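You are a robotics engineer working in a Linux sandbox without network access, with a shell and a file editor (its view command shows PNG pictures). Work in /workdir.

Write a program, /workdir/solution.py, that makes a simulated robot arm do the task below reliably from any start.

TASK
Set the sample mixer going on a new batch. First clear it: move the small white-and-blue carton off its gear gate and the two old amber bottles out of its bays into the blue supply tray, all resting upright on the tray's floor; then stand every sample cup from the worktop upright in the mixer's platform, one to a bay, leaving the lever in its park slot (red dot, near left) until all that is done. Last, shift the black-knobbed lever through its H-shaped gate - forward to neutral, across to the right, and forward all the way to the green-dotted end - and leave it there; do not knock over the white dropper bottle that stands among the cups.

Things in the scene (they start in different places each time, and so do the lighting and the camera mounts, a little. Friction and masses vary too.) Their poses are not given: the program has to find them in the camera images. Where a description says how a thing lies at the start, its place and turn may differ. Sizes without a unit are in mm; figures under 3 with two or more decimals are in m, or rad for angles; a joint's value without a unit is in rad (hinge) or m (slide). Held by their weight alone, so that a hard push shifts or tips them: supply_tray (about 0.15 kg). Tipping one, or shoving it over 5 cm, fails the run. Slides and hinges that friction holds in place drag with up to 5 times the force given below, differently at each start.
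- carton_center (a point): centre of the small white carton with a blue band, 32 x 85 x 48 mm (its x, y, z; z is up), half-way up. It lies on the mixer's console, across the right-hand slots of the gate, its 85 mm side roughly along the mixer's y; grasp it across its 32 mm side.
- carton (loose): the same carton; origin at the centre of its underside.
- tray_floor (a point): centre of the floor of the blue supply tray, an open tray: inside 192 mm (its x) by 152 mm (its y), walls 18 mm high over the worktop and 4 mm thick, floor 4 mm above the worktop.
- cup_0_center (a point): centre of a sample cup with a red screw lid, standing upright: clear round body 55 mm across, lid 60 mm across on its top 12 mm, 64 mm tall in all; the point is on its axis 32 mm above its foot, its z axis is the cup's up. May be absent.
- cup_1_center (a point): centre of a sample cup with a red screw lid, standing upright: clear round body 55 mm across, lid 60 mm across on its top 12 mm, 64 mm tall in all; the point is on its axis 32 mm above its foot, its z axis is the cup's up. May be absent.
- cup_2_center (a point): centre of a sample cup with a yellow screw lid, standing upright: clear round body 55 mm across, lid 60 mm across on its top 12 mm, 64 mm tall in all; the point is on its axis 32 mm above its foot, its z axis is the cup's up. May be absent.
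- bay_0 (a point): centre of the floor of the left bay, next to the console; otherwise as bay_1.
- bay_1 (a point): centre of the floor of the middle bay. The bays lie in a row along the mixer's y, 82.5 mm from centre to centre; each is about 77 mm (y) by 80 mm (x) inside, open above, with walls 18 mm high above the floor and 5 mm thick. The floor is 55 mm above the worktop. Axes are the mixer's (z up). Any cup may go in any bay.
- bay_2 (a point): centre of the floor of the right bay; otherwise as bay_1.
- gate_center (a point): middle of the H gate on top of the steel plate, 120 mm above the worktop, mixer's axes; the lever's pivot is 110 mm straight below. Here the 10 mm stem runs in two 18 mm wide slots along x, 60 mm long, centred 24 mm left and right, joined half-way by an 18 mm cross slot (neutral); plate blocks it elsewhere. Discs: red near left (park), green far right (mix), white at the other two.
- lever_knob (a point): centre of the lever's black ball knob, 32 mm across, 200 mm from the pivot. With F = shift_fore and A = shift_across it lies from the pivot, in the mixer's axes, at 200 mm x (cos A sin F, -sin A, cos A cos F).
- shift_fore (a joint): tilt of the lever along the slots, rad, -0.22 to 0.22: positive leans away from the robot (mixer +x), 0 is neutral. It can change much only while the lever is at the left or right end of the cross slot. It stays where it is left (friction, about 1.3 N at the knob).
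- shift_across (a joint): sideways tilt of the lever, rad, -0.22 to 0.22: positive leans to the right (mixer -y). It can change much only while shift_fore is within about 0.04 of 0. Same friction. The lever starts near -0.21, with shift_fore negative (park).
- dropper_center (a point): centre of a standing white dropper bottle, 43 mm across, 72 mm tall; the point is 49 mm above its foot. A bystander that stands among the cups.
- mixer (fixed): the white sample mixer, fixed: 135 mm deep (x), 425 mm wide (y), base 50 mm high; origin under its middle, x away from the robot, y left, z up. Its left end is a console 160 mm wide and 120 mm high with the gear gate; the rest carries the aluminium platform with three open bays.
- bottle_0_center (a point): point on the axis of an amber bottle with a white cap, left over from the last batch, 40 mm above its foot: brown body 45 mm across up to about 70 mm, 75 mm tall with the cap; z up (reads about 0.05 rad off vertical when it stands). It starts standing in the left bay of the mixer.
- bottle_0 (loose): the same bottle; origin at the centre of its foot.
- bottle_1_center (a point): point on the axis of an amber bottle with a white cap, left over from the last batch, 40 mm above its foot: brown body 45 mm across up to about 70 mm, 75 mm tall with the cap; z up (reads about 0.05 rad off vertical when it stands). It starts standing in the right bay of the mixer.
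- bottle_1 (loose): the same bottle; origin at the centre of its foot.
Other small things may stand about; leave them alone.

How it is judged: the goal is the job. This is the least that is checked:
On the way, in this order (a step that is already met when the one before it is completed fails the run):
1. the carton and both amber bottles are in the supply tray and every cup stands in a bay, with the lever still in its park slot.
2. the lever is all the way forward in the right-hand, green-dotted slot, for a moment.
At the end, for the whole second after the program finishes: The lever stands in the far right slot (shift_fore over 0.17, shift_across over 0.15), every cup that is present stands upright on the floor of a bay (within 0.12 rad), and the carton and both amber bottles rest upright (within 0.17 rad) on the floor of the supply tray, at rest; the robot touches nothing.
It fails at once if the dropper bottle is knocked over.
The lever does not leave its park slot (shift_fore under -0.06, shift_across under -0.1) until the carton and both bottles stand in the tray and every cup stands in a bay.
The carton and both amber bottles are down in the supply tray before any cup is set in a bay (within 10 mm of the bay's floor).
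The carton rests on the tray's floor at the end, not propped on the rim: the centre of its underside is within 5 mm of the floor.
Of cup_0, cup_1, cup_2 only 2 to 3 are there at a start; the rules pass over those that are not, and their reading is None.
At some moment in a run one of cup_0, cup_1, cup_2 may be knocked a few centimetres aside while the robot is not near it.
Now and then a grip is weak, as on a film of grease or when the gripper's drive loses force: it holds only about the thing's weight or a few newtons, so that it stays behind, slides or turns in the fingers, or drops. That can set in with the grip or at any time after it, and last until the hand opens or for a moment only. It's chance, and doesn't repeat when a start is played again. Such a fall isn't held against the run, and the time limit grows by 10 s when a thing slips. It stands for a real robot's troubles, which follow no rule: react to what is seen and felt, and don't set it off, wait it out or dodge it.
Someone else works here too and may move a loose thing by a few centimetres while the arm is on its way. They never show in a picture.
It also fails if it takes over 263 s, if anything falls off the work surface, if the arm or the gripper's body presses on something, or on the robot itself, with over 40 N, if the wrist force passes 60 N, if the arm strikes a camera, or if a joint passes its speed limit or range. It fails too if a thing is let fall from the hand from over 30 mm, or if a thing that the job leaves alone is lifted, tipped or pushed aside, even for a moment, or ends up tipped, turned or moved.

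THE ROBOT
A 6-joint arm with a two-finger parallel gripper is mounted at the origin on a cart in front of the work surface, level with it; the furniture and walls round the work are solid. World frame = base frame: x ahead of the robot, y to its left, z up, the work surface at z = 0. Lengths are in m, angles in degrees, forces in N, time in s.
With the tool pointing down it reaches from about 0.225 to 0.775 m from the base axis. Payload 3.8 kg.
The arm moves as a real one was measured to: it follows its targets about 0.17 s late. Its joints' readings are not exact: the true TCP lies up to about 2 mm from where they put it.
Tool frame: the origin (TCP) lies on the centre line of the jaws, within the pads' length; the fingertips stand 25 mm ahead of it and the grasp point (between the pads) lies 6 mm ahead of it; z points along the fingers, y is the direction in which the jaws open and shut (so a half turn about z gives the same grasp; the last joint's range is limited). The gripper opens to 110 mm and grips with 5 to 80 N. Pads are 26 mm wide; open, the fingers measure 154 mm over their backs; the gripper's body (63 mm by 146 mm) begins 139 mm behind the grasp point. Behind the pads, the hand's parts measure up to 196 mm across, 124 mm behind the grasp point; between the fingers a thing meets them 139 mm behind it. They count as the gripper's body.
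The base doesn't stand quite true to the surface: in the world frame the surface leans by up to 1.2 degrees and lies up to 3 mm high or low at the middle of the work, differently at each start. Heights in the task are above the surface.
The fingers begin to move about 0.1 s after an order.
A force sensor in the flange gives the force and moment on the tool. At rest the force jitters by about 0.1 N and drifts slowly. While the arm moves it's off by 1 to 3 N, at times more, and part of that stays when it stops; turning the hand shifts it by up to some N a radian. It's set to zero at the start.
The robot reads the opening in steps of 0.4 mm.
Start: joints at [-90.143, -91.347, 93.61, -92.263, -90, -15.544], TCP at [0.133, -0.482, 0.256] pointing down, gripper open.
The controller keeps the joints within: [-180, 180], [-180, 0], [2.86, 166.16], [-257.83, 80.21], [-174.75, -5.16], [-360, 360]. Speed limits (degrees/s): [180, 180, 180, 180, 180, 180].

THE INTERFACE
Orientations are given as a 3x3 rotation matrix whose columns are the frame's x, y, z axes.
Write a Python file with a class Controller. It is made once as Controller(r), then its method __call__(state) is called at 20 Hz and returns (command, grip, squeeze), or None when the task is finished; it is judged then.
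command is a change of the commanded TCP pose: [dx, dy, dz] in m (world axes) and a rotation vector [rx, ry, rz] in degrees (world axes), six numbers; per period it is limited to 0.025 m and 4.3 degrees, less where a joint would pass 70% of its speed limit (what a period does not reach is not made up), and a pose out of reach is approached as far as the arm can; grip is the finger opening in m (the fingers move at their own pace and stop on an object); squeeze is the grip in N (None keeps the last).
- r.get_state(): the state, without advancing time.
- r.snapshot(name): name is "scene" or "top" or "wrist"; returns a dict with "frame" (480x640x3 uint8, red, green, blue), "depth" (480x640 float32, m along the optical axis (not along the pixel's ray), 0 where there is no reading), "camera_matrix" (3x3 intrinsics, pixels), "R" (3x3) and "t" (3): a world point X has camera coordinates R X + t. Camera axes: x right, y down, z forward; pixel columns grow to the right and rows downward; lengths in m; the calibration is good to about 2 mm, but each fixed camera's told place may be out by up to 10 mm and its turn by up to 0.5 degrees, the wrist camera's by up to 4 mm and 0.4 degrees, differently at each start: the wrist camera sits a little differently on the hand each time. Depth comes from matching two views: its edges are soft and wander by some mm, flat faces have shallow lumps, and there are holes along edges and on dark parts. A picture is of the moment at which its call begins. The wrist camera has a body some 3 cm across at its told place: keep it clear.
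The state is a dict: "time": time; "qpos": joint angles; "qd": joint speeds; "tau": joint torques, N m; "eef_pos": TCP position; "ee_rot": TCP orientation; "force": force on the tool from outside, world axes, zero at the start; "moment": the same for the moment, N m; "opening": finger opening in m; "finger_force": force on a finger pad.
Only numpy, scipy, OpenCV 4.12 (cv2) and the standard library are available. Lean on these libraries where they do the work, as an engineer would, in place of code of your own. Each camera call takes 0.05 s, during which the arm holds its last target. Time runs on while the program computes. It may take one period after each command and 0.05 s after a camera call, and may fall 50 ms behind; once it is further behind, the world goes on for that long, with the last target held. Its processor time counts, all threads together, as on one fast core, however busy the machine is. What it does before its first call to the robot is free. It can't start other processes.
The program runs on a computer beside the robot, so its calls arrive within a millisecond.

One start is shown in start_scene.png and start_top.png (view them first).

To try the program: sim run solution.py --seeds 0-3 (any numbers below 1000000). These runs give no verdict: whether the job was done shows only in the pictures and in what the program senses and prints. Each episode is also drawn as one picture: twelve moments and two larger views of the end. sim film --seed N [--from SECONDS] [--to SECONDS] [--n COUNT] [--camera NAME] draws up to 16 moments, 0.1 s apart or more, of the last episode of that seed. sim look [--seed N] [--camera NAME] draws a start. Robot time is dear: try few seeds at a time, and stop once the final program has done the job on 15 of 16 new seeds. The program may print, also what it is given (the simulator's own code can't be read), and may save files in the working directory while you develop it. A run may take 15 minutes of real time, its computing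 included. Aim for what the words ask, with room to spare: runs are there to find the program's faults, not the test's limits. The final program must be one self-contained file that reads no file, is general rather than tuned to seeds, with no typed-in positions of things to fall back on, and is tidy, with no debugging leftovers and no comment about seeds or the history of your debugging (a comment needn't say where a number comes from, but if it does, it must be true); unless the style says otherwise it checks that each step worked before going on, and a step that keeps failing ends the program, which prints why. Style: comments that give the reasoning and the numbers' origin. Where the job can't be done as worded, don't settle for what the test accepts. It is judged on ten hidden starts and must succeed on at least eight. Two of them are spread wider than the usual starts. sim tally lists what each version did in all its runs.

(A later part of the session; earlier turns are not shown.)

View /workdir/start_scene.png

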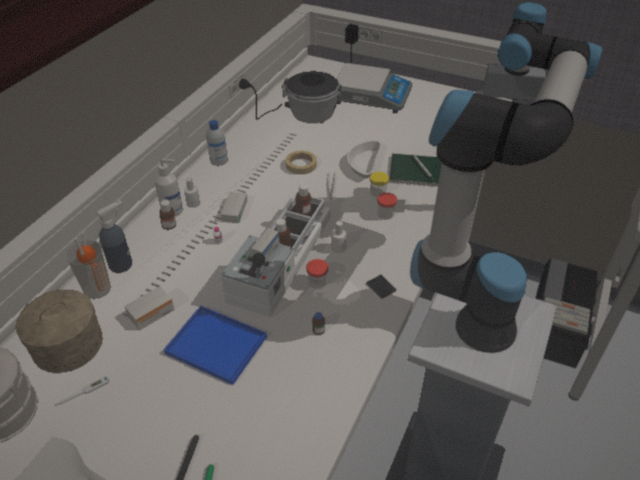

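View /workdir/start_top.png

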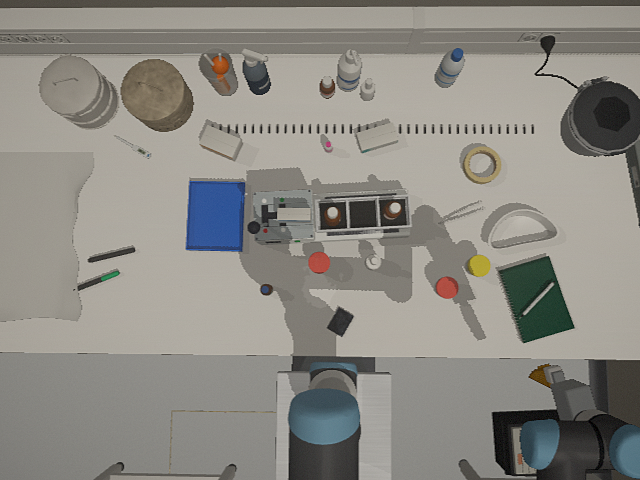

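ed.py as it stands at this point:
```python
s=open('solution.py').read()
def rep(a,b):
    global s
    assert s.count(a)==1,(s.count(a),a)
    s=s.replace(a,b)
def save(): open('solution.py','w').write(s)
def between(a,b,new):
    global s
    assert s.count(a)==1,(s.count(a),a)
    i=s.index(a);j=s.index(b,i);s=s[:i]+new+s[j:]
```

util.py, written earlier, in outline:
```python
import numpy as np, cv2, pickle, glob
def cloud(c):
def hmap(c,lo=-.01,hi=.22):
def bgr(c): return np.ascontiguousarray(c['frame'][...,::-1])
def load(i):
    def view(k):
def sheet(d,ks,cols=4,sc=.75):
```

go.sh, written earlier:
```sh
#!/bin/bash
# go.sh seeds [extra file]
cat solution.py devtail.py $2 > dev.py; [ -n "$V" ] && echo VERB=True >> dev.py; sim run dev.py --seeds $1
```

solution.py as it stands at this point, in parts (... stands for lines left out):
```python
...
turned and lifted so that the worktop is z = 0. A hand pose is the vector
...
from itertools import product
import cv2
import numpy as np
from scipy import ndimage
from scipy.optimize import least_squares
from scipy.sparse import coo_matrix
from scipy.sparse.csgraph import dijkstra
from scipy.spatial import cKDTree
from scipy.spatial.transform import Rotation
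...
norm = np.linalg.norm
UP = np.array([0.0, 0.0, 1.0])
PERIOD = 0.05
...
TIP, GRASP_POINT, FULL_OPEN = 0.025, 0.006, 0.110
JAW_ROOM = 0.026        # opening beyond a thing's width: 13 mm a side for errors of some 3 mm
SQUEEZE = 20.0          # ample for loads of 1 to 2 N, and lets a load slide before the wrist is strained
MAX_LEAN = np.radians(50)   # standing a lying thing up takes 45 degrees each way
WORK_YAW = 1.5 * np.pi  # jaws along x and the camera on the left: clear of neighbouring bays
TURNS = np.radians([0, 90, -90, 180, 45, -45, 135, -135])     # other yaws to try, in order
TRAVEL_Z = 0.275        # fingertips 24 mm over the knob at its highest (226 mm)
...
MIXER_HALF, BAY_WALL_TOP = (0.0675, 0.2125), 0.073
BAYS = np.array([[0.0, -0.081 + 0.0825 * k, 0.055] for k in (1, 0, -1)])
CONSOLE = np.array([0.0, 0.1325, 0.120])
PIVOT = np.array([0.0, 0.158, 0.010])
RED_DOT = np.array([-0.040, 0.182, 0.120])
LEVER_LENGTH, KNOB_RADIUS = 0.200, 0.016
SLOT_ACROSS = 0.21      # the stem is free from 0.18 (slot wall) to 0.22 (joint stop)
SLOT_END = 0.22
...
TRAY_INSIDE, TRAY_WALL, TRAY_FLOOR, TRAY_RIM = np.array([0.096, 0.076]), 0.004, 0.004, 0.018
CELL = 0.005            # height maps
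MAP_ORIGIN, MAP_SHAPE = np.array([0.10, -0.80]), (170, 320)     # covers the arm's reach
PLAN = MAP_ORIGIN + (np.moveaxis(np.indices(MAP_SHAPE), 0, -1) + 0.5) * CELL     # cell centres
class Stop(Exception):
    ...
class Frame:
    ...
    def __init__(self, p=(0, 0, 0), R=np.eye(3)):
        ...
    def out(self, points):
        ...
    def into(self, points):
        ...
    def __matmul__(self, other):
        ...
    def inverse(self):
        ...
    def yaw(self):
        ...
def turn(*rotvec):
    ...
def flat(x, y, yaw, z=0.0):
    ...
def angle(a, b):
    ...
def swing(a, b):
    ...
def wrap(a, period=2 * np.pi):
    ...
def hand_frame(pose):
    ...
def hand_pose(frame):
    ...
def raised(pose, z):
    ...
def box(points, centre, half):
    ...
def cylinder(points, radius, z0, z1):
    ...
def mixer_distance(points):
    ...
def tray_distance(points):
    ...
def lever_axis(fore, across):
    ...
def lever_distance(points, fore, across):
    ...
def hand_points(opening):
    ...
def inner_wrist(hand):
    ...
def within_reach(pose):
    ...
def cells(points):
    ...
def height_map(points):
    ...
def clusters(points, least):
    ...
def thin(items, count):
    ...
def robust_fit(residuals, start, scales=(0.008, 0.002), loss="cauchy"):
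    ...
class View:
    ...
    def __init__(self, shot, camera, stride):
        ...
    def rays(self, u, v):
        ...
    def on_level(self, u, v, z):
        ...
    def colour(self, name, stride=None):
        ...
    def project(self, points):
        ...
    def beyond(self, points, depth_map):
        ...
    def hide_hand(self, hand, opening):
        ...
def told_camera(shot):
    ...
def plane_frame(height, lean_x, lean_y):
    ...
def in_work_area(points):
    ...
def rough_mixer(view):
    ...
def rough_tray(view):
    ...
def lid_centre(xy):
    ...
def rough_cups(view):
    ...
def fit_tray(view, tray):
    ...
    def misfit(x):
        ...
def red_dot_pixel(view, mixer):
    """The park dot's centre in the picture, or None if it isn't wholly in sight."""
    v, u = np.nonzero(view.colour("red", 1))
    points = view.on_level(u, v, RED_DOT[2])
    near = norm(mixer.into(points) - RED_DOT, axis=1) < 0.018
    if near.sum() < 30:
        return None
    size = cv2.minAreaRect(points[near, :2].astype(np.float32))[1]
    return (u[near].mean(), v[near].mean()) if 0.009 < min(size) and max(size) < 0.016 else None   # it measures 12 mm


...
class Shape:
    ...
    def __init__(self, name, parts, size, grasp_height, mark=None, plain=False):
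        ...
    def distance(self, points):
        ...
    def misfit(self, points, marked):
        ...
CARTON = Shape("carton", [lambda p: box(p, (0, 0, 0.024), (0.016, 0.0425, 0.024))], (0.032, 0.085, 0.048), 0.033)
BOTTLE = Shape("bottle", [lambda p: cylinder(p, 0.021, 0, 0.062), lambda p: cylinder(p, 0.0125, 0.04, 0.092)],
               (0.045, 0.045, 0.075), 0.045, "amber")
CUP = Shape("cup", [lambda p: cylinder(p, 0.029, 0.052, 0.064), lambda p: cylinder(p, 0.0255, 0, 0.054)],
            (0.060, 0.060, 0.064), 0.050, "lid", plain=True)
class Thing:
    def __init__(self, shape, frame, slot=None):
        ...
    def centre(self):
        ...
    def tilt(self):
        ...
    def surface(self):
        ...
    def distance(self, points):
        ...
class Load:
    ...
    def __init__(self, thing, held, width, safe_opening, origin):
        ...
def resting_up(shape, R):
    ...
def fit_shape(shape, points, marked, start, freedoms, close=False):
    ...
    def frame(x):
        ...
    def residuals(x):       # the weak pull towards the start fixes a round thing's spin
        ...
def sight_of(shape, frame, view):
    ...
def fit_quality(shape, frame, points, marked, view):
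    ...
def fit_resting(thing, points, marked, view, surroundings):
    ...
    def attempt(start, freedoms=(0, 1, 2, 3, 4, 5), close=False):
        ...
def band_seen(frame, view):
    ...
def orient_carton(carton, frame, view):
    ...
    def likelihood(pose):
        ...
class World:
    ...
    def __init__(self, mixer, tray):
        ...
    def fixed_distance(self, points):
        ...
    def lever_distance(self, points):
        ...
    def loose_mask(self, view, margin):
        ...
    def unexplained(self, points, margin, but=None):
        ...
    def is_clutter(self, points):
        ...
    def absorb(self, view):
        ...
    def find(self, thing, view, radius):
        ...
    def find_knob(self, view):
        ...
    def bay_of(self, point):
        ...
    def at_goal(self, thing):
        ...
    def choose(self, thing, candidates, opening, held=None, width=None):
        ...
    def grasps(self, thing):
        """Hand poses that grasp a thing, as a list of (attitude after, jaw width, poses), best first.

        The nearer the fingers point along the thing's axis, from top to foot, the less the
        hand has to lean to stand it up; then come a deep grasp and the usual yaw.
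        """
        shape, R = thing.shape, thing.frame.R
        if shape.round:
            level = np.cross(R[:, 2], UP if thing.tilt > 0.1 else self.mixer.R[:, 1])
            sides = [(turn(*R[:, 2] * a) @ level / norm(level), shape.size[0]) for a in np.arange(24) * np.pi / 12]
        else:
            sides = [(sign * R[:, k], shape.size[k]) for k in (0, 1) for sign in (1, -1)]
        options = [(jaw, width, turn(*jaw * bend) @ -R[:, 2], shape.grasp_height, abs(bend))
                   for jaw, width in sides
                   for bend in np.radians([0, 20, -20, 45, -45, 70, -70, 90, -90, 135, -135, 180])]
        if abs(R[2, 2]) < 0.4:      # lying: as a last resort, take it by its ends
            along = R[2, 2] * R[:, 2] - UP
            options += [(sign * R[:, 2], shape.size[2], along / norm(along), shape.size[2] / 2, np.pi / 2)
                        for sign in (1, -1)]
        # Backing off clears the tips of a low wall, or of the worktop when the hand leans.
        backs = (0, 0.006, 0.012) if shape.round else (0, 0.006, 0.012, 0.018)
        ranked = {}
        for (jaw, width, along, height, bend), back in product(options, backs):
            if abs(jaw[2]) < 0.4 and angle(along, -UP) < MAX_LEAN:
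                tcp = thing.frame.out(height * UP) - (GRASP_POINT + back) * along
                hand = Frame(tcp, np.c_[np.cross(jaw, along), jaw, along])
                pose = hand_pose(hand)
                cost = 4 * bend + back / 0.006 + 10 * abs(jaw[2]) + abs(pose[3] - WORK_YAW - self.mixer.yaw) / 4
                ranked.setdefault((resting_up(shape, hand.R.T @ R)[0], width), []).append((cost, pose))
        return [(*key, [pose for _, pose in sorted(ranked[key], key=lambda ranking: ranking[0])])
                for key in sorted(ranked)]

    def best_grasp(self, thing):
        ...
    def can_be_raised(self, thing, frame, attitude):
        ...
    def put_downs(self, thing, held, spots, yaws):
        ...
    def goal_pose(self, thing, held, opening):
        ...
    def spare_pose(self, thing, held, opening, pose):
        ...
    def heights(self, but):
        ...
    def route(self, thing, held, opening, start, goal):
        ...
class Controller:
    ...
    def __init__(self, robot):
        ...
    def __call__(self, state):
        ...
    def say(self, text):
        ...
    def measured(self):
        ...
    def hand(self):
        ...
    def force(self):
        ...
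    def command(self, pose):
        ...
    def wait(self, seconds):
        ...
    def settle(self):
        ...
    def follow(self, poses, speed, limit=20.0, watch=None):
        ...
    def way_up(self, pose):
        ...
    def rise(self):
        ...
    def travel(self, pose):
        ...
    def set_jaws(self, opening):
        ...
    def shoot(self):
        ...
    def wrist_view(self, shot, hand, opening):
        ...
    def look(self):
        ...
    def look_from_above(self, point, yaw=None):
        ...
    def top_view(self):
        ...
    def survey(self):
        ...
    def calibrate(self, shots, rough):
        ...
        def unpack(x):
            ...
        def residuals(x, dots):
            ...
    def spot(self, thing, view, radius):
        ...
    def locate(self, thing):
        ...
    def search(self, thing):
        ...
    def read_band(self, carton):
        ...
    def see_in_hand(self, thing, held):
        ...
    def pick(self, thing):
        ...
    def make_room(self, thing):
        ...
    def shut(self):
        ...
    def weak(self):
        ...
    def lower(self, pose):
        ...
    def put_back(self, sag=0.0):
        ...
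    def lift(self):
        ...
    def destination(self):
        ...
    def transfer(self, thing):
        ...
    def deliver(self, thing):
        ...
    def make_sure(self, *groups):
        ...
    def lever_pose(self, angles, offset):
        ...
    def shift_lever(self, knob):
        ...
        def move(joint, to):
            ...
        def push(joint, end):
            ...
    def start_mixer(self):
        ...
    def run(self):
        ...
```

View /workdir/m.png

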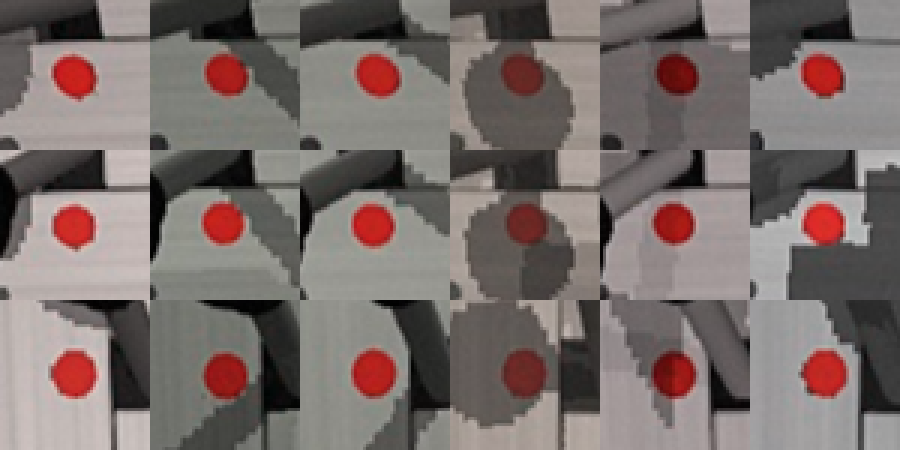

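```bash
cd /workdir && cat > /tmp/e.py <<'E'
from ed import *
rep('''    v, u = np.nonzero(view.colour("red", 1))
''','''    v, u = np.nonzero(ndimage.binary_opening(view.colour("red", 1), np.ones((3, 3))))     # dark parts are speckled
''')
save()
E
PYTHONPATH=. python3 /tmp/e.py; grep -n "speckled" solution.py | awk '{print length}'; python3 - <<'E'
from util import *
import solution as S
for f in sorted(glob.glob('data/r_*')):
    d,C,W,view=load(f[7:-4]);o=[]
    for k in (1,2,3):
        v=view(k);y,x=np.nonzero(S.ndimage.binary_opening(v.colour('red',1),np.ones((3,3))));P=v.on_level(x,y,.12);n=np.linalg.norm(W.mixer.into(P)-S.RED_DOT,axis=1)<.018
        o.append(np.round(np.array(cv2.minAreaRect(P[n,:2].astype(np.float32))[1])*1e3,1).tolist())
    print(o)
E
rm data/r_*; ./go.sh 22,23,24 drop.py
```

```text
119
[[12.1, 12.4], [11.3, 11.4], [12.5, 11.6]]
[[11.2, 12.7], [11.4, 11.1], [11.6, 11.6]]
[[12.3, 11.8], [11.2, 11.9], [11.3, 11.4]]
[[12.2, 11.4], [11.6, 11.5], [11.5, 11.7]]
[[12.6, 11.3], [11.6, 11.3], [12.2, 11.8]]
[[12.3, 12.6], [12.5, 11.6], [11.8, 11.6]]
seed 22: ran (20.47 s, 1.82 s of it while the program computed)
  peaks (forces smoothed over 0.04 s; joint_speed as a share of its limit): {'wrist_N': 4.21, 'joint_speed': 0.37}
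  printed:
    mixer [0.6199 0.0433 0.    ] 0.024 cam [-0.0005  0.0007  0.0999] [-0.0009  0.0017  0.0186] [True, True, True]
    DROP 15.2417 [0.6529 0.3207 0.1658]
     16.4 s  the carton was dropped
        fit carton 946 q0.97 [0.5786 0.3153 0.0347] tilt 2.02
        choose carton False (array([ 0.5754,  0.315 ,  0.0454,  3.2751,  0.0949, -0.7684]), np.float64(-5.938500873232781))
        choose carton False (array([ 0.5754,  0.315 ,  0.0454,  3.2751,  0.0949, -0.7684]), np.float64(-4.907721956143668))
        choose carton False (array([ 0.6023,  0.3185,  0.0499,  3.2704, -0.0651,  0.4428]), np.float64(-6.31543508338853))
        choose carton False (array([ 0.5943,  0.3175,  0.0521,  3.2717, -0.0202,  0.0966]), np.float64(-5.113366544804175))
    Stopped at 19 s: there is no room for the fingers at the carton
    gaps {'fixed': (14, 12.4), 'others': (50, 7.1), 'lever': (29, 14.6)}
    saved 24775081_3323
seed 23: ran (173.47 s, 5.57 s of it while the program computed)
  peaks (forces smoothed over 0.04 s; joint_speed as a share of its limit): {'wrist_N': 17.29, 'joint_speed': 0.37}; upsets: ['supply_tray was moved 27 mm at 15.0 s', 'cup_2 knocked at 31.8 s']
  printed:
    mixer [0.5513 0.0032 0.    ] -0.062 cam [-0.0013  0.0009  0.1004] [-0.0022 -0.005   0.0122] [True, True, True]
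    DROP 14.6833 [0.6276 0.2482 0.1837]
     15.9 s  the carton was dropped
     32.9 s  carton in place
             at [-1.7421 -2.551   0.3116]
    DROP 42.6417 [0.303  0.1144 0.094 ]
     43.8 s  the bottle was dropped
     58.5 s  bottle in place
             at [ 0.4713 -0.4921  0.2842]
    DROP 67.8417 [ 0.4911 -0.0422  0.1492]
     69.0 s  the bottle was dropped
        fit bottle 746 q0.94 [ 0.393  -0.0149  0.0234] tilt 1.59
        fit bottle 1803 q0.97 [ 0.3939 -0.0152  0.0232] tilt 1.58
        spare [ 0.3501 -0.0207  0.0331  1.5708 -0.0173 -0.0002] 0.17
        fit bottle 839 q0.91 [ 0.3505 -0.0667  0.0236] tilt 1.59
        fit bottle 1752 q0.99 [ 0.3509 -0.064   0.0222] tilt 1.58
    103.2 s  bottle in place
             at [-1.4382  5.1663  0.1658]
    119.2 s  cup in place
             at [-1.8104 -0.3683  0.1166]
    133.4 s  cup in place
             at [-0.2411 -2.356   0.243 ]
    148.1 s  cup in place
             at [-1.6514 -0.4895  0.0372]
    154.7 s  lever at fore -0.167, across -0.219
       lever force range [4.6317 5.5403 4.9651]
    167.5 s  lever at fore 0.225, across 0.200
    171.5 s  done
    gaps {'fixed': (3, 92.7), 'others': (15, 92.7), 'lever': (28, 23.2)}
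    saved 24775157_3326
seed 24: ran (175.01 s, 5.11 s of it while the program computed)
  peaks (forces smoothed over 0.04 s; joint_speed as a share of its limit): {'wrist_N': 20.93, 'joint_speed': 0.37}; upsets: ['supply_tray was moved 35 mm at 15.2 s', 'cup_0 knocked at 28.8 s']
  printed:
    mixer [ 0.5745 -0.0122  0.    ] 0.001 cam [ 0.0038 -0.0032  0.0999] [0.0029 0.0009 0.0179] [True, True, True]
    DROP 14.6167 [0.6393 0.1905 0.184 ]
     15.8 s  the carton was dropped
        fit carton 359 q1.00 [0.6463 0.2554 0.0425] tilt 1.58
        fit carton 759 q1.00 [0.6366 0.2083 0.0423] tilt 1.57
        fit carton 387 q1.00 [0.6416 0.2067 0.043 ] tilt 1.58
        fit carton 1806 q1.00 [0.6346 0.2083 0.0425] tilt 1.57
     26.7 s  weak grip on the carton: putting it back
        fit carton 363 q1.00 [0.6342 0.2063 0.0425] tilt 1.57
        fit carton 1739 q1.00 [0.6366 0.2062 0.0424] tilt 1.56
        choose carton True (array([ 0.5255,  0.4493,  0.041 ,  4.58  ,  0.7865, -0.0329]), np.float64(0.03330929799310664))
     43.5 s    inhand [ 0.0232 -0.0015  0.0292] -> [ 0.0175 -0.0015  0.0323] [-0.5648  0.0641 -0.8227] op 0.0311 ff 20.1
        fit carton 614 q0.98 [0.5174 0.4794 0.0123] tilt 0.19
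        fit carton 1396 q1.00 [0.5178 0.4794 0.0124] tilt 0.19
     58.9 s  carton in place
             at [-4.1145 -2.8271  0.3796]
    DROP 69.3333 [0.4249 0.3047 0.0945]
     70.5 s  the bottle was dropped
     77.4 s  weak grip on the bottle: putting it back
     92.6 s  bottle in place
             at [-0.2384 -0.1947  0.723 ]
    DROP 102.6417 [ 0.4068 -0.0573  0.0968]
    103.8 s  the bottle was dropped
    119.8 s  bottle in place
             at [-1.2398 -2.2218  0.5611]
    135.3 s  cup in place
             at [-0.7613 -2.1969  0.0659]
    147.8 s  cup in place
             at [ 1.5574 -1.6814  0.1775]
    154.9 s  lever at fore -0.155, across -0.220
       lever force range [7.6682 3.7756 5.8196]
    168.6 s  lever at fore 0.220, across 0.218
    173.1 s  done
    gaps {'fixed': (5, 43.7), 'others': (27, 43.7), 'lever': (13, 68.6)}
    saved 24775065_3327
seed 22 drawn, picture: /workdir/pics/film_47_22.png
seed 23 drawn, picture: /workdir/pics/film_47_23.png
seed 24 drawn, picture: /workdir/pics/film_47_24.png
3 run
```

```bash
cd /workdir && python3 - <<'E'
from util import *
d,C,W,view=load('24775081_3323')
n=len(d['shots']);print(n);sheet(d,[n-3,n-2,n-1])
E
```

View /workdir/m.png

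View /workdir/pics/film_47_22.png

```text
9
```

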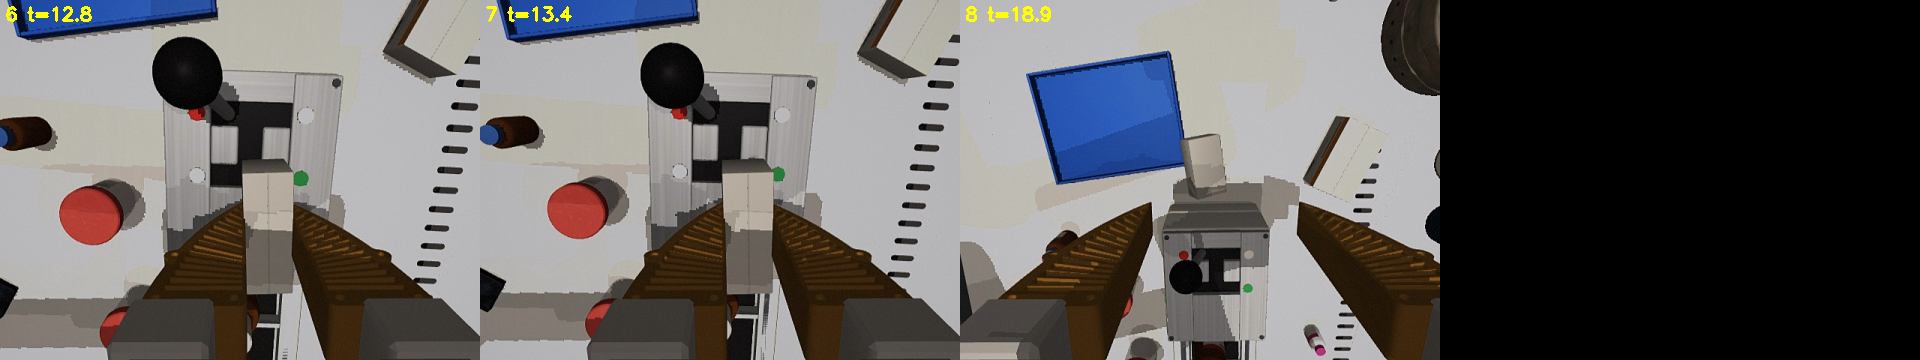

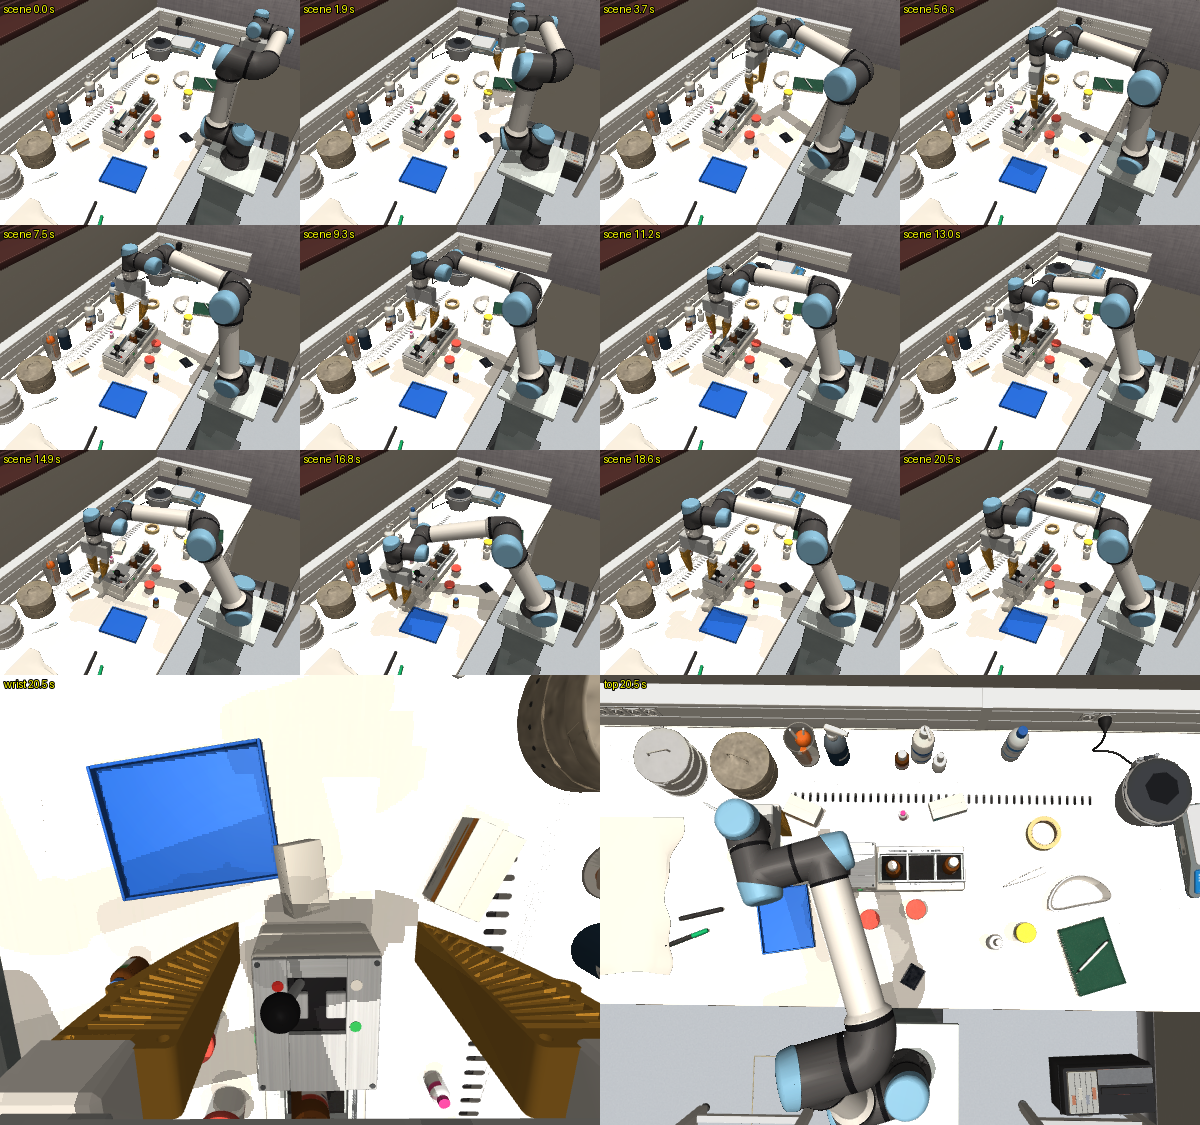

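```bash
cd /workdir && cat > /tmp/e.py <<'E'
from ed import *
rep("if abs(R[2, 2]) < 0.4:      # lying: as a last resort, take it by its ends","if abs(R[2, 2]) < 0.7:      # lying or propped: as a last resort, take it by its ends")
rep("if abs(jaw[2]) < 0.4 and angle(along, -UP) < MAX_LEAN:","if angle(along, -UP) < MAX_LEAN:")
rep("cost = 4 * bend + back / 0.006 + 10 * abs(jaw[2]) +","cost = 4 * bend + back / 0.006 + 15 * abs(jaw[2]) +")
save()
E
cp solution.py /tmp/sol_a.py; PYTHONPATH=. python3 /tmp/e.py; cat util.py; python3 - <<'E'
from util import *
import solution as S,time
d,C,W,view=load('24775081_3323')
v=view(8);t=S.Thing(S.CARTON,S.Frame((.58,.315,0)));W.things=[t];print(W.find(t,v,.1),t.frame.p,t.frame.R);W.absorb(v)
for a,w,p in W.grasps(t):
    t0=time.time();print(a,w,len(p),W.choose(t,p,w+.026,width=w),W.choose(t,p,w+.013,width=w),time.time()-t0)
print(W.best_grasp(t))
for sh in (S.BOTTLE,S.CUP):
  for R in (np.eye(3),S.turn(0,1.57,0)):
    t=S.Thing(sh,S.Frame((.4,-.1,0.025),R));t0=time.time();g=W.grasps(t);print([(a,w,len(p)) for a,w,p in g],W.best_grasp(t),time.time()-t0)
E
```

```text
import numpy as np, cv2, pickle, glob
np.set_printoptions(precision=4,suppress=True,linewidth=150)
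def cloud(c):
    K=c['camera_matrix'];d=c['depth'];v,u=np.mgrid[:480,:640]
    P=np.stack([(u-K[0,2])/K[0,0]*d,(v-K[1,2])/K[1,1]*d,d],-1)
    W=(P-c['t'])@c['R']; W[d<=0]=np.nan
    return W
def hmap(c,lo=-.01,hi=.22):
    z=cloud(c)[...,2]
    im=cv2.applyColorMap(np.nan_to_num(np.clip((z-lo)/(hi-lo),0,1)*255).astype(np.uint8),cv2.COLORMAP_TURBO);im[np.isnan(z)]=0
    return im
def bgr(c): return np.ascontiguousarray(c['frame'][...,::-1])
def load(i):
    import solution as S
    d=pickle.load(open(glob.glob(f'data/r_{i}*')[0],'rb'))
    for c in d['shots']:c['frame']=cv2.imdecode(c['frame'],-1);c['depth']=cv2.imdecode(c['depth'],-1).astype(np.float32)/5000
    C=S.Controller(None);C.table=S.Frame(*d['table']);C.camera_error=S.Frame(*d['ce'])
    W=S.World(S.Frame(*d['mixer']),S.Frame(*d['tray']));C.world=W
    def view(k):
        c=d['shots'][k];return C.wrist_view(c,S.Frame(c['st']['eef_pos'],c['st']['ee_rot']),c['st']['opening'])
    return d,C,W,view
def sheet(d,ks,cols=4,sc=.75):
    im=[]
    for k in ks:
        c=d['shots'][k];a=cv2.resize(bgr(c),None,fx=sc,fy=sc,interpolation=cv2.INTER_AREA);cv2.putText(a,f"{k} t={c['st']['time']:.1f}",(5,20),0,.6,(0,255,255),2);im.append(a)
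    while len(im)%cols:im.append(im[0]*0)
    cv2.imwrite('m.png',np.vstack([np.hstack(im[i:i+cols]) for i in range(0,len(im),cols)]))
def between(d,a,b): return [k for k,c in enumerate(d['shots']) if a<=c['st']['time']<=b]
True [0.6215 0.3206 0.014 ] [[ 0.4296 -0.13   -0.8936]
 [ 0.0636  0.9915 -0.1137]
 [ 0.9008 -0.008   0.4342]]
0 0.085 16 (array([ 0.5754,  0.3148,  0.0455,  3.2753,  0.0942, -0.7669]), np.float64(-6.1015475299683635)) (array([ 0.5754,  0.3148,  0.0455,  3.2753,  0.0942, -0.7669]), np.float64(-4.934960256626939)) 0.025413036346435547
1 0.048 8 (array([ 0.6104,  0.3192,  0.0461,  4.839 , -0.0567,  0.4455]), np.float64(1.2213169152673984)) (array([ 0.6104,  0.3192,  0.0461,  4.839 , -0.0567,  0.4455]), np.float64(1.9268365683554611)) 0.019174814224243164
1 0.085 16 (array([ 0.6024,  0.3184,  0.05  ,  6.4118, -0.0658,  0.4443]), np.float64(-6.476942826348319)) (array([ 0.5944,  0.3173,  0.0522,  3.2716, -0.0209,  0.0982]), np.float64(-5.136231284090177)) 0.025900602340698242
[array([ 0.6104,  0.3192,  0.0461,  4.839 , -0.0567,  0.4455]), np.float64(0.048), np.float64(0.074)]
[(0, np.float64(0.045), 360)] [array([ 0.4   , -0.1   ,  0.076 ,  4.7367,  0.    , -0.    ]), np.float64(0.045), np.float64(0.071)] 0.1304609775543213
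[(0, np.float64(0.045), 18), (1, np.float64(0.045), 102), (1, np.float64(0.075), 6)] [array([ 0.4535, -0.1   ,  0.0335,  6.2832,  0.    ,  0.7846]), np.float64(0.045), np.float64(0.071)] 0.08361053466796875
[(0, np.float64(0.06), 360)] [array([ 0.4   , -0.1   ,  0.081 ,  4.7367,  0.    , -0.    ]), np.float64(0.06), np.float64(0.086)] 0.12826085090637207
[(0, np.float64(0.06), 18), (1, np.float64(0.06), 102), (1, np.float64(0.064), 6)] [array([ 0.4585, -0.1   ,  0.0335,  6.2832,  0.    ,  0.7846]), np.float64(0.06), np.float64(0.086)] 0.08205008506774902
```

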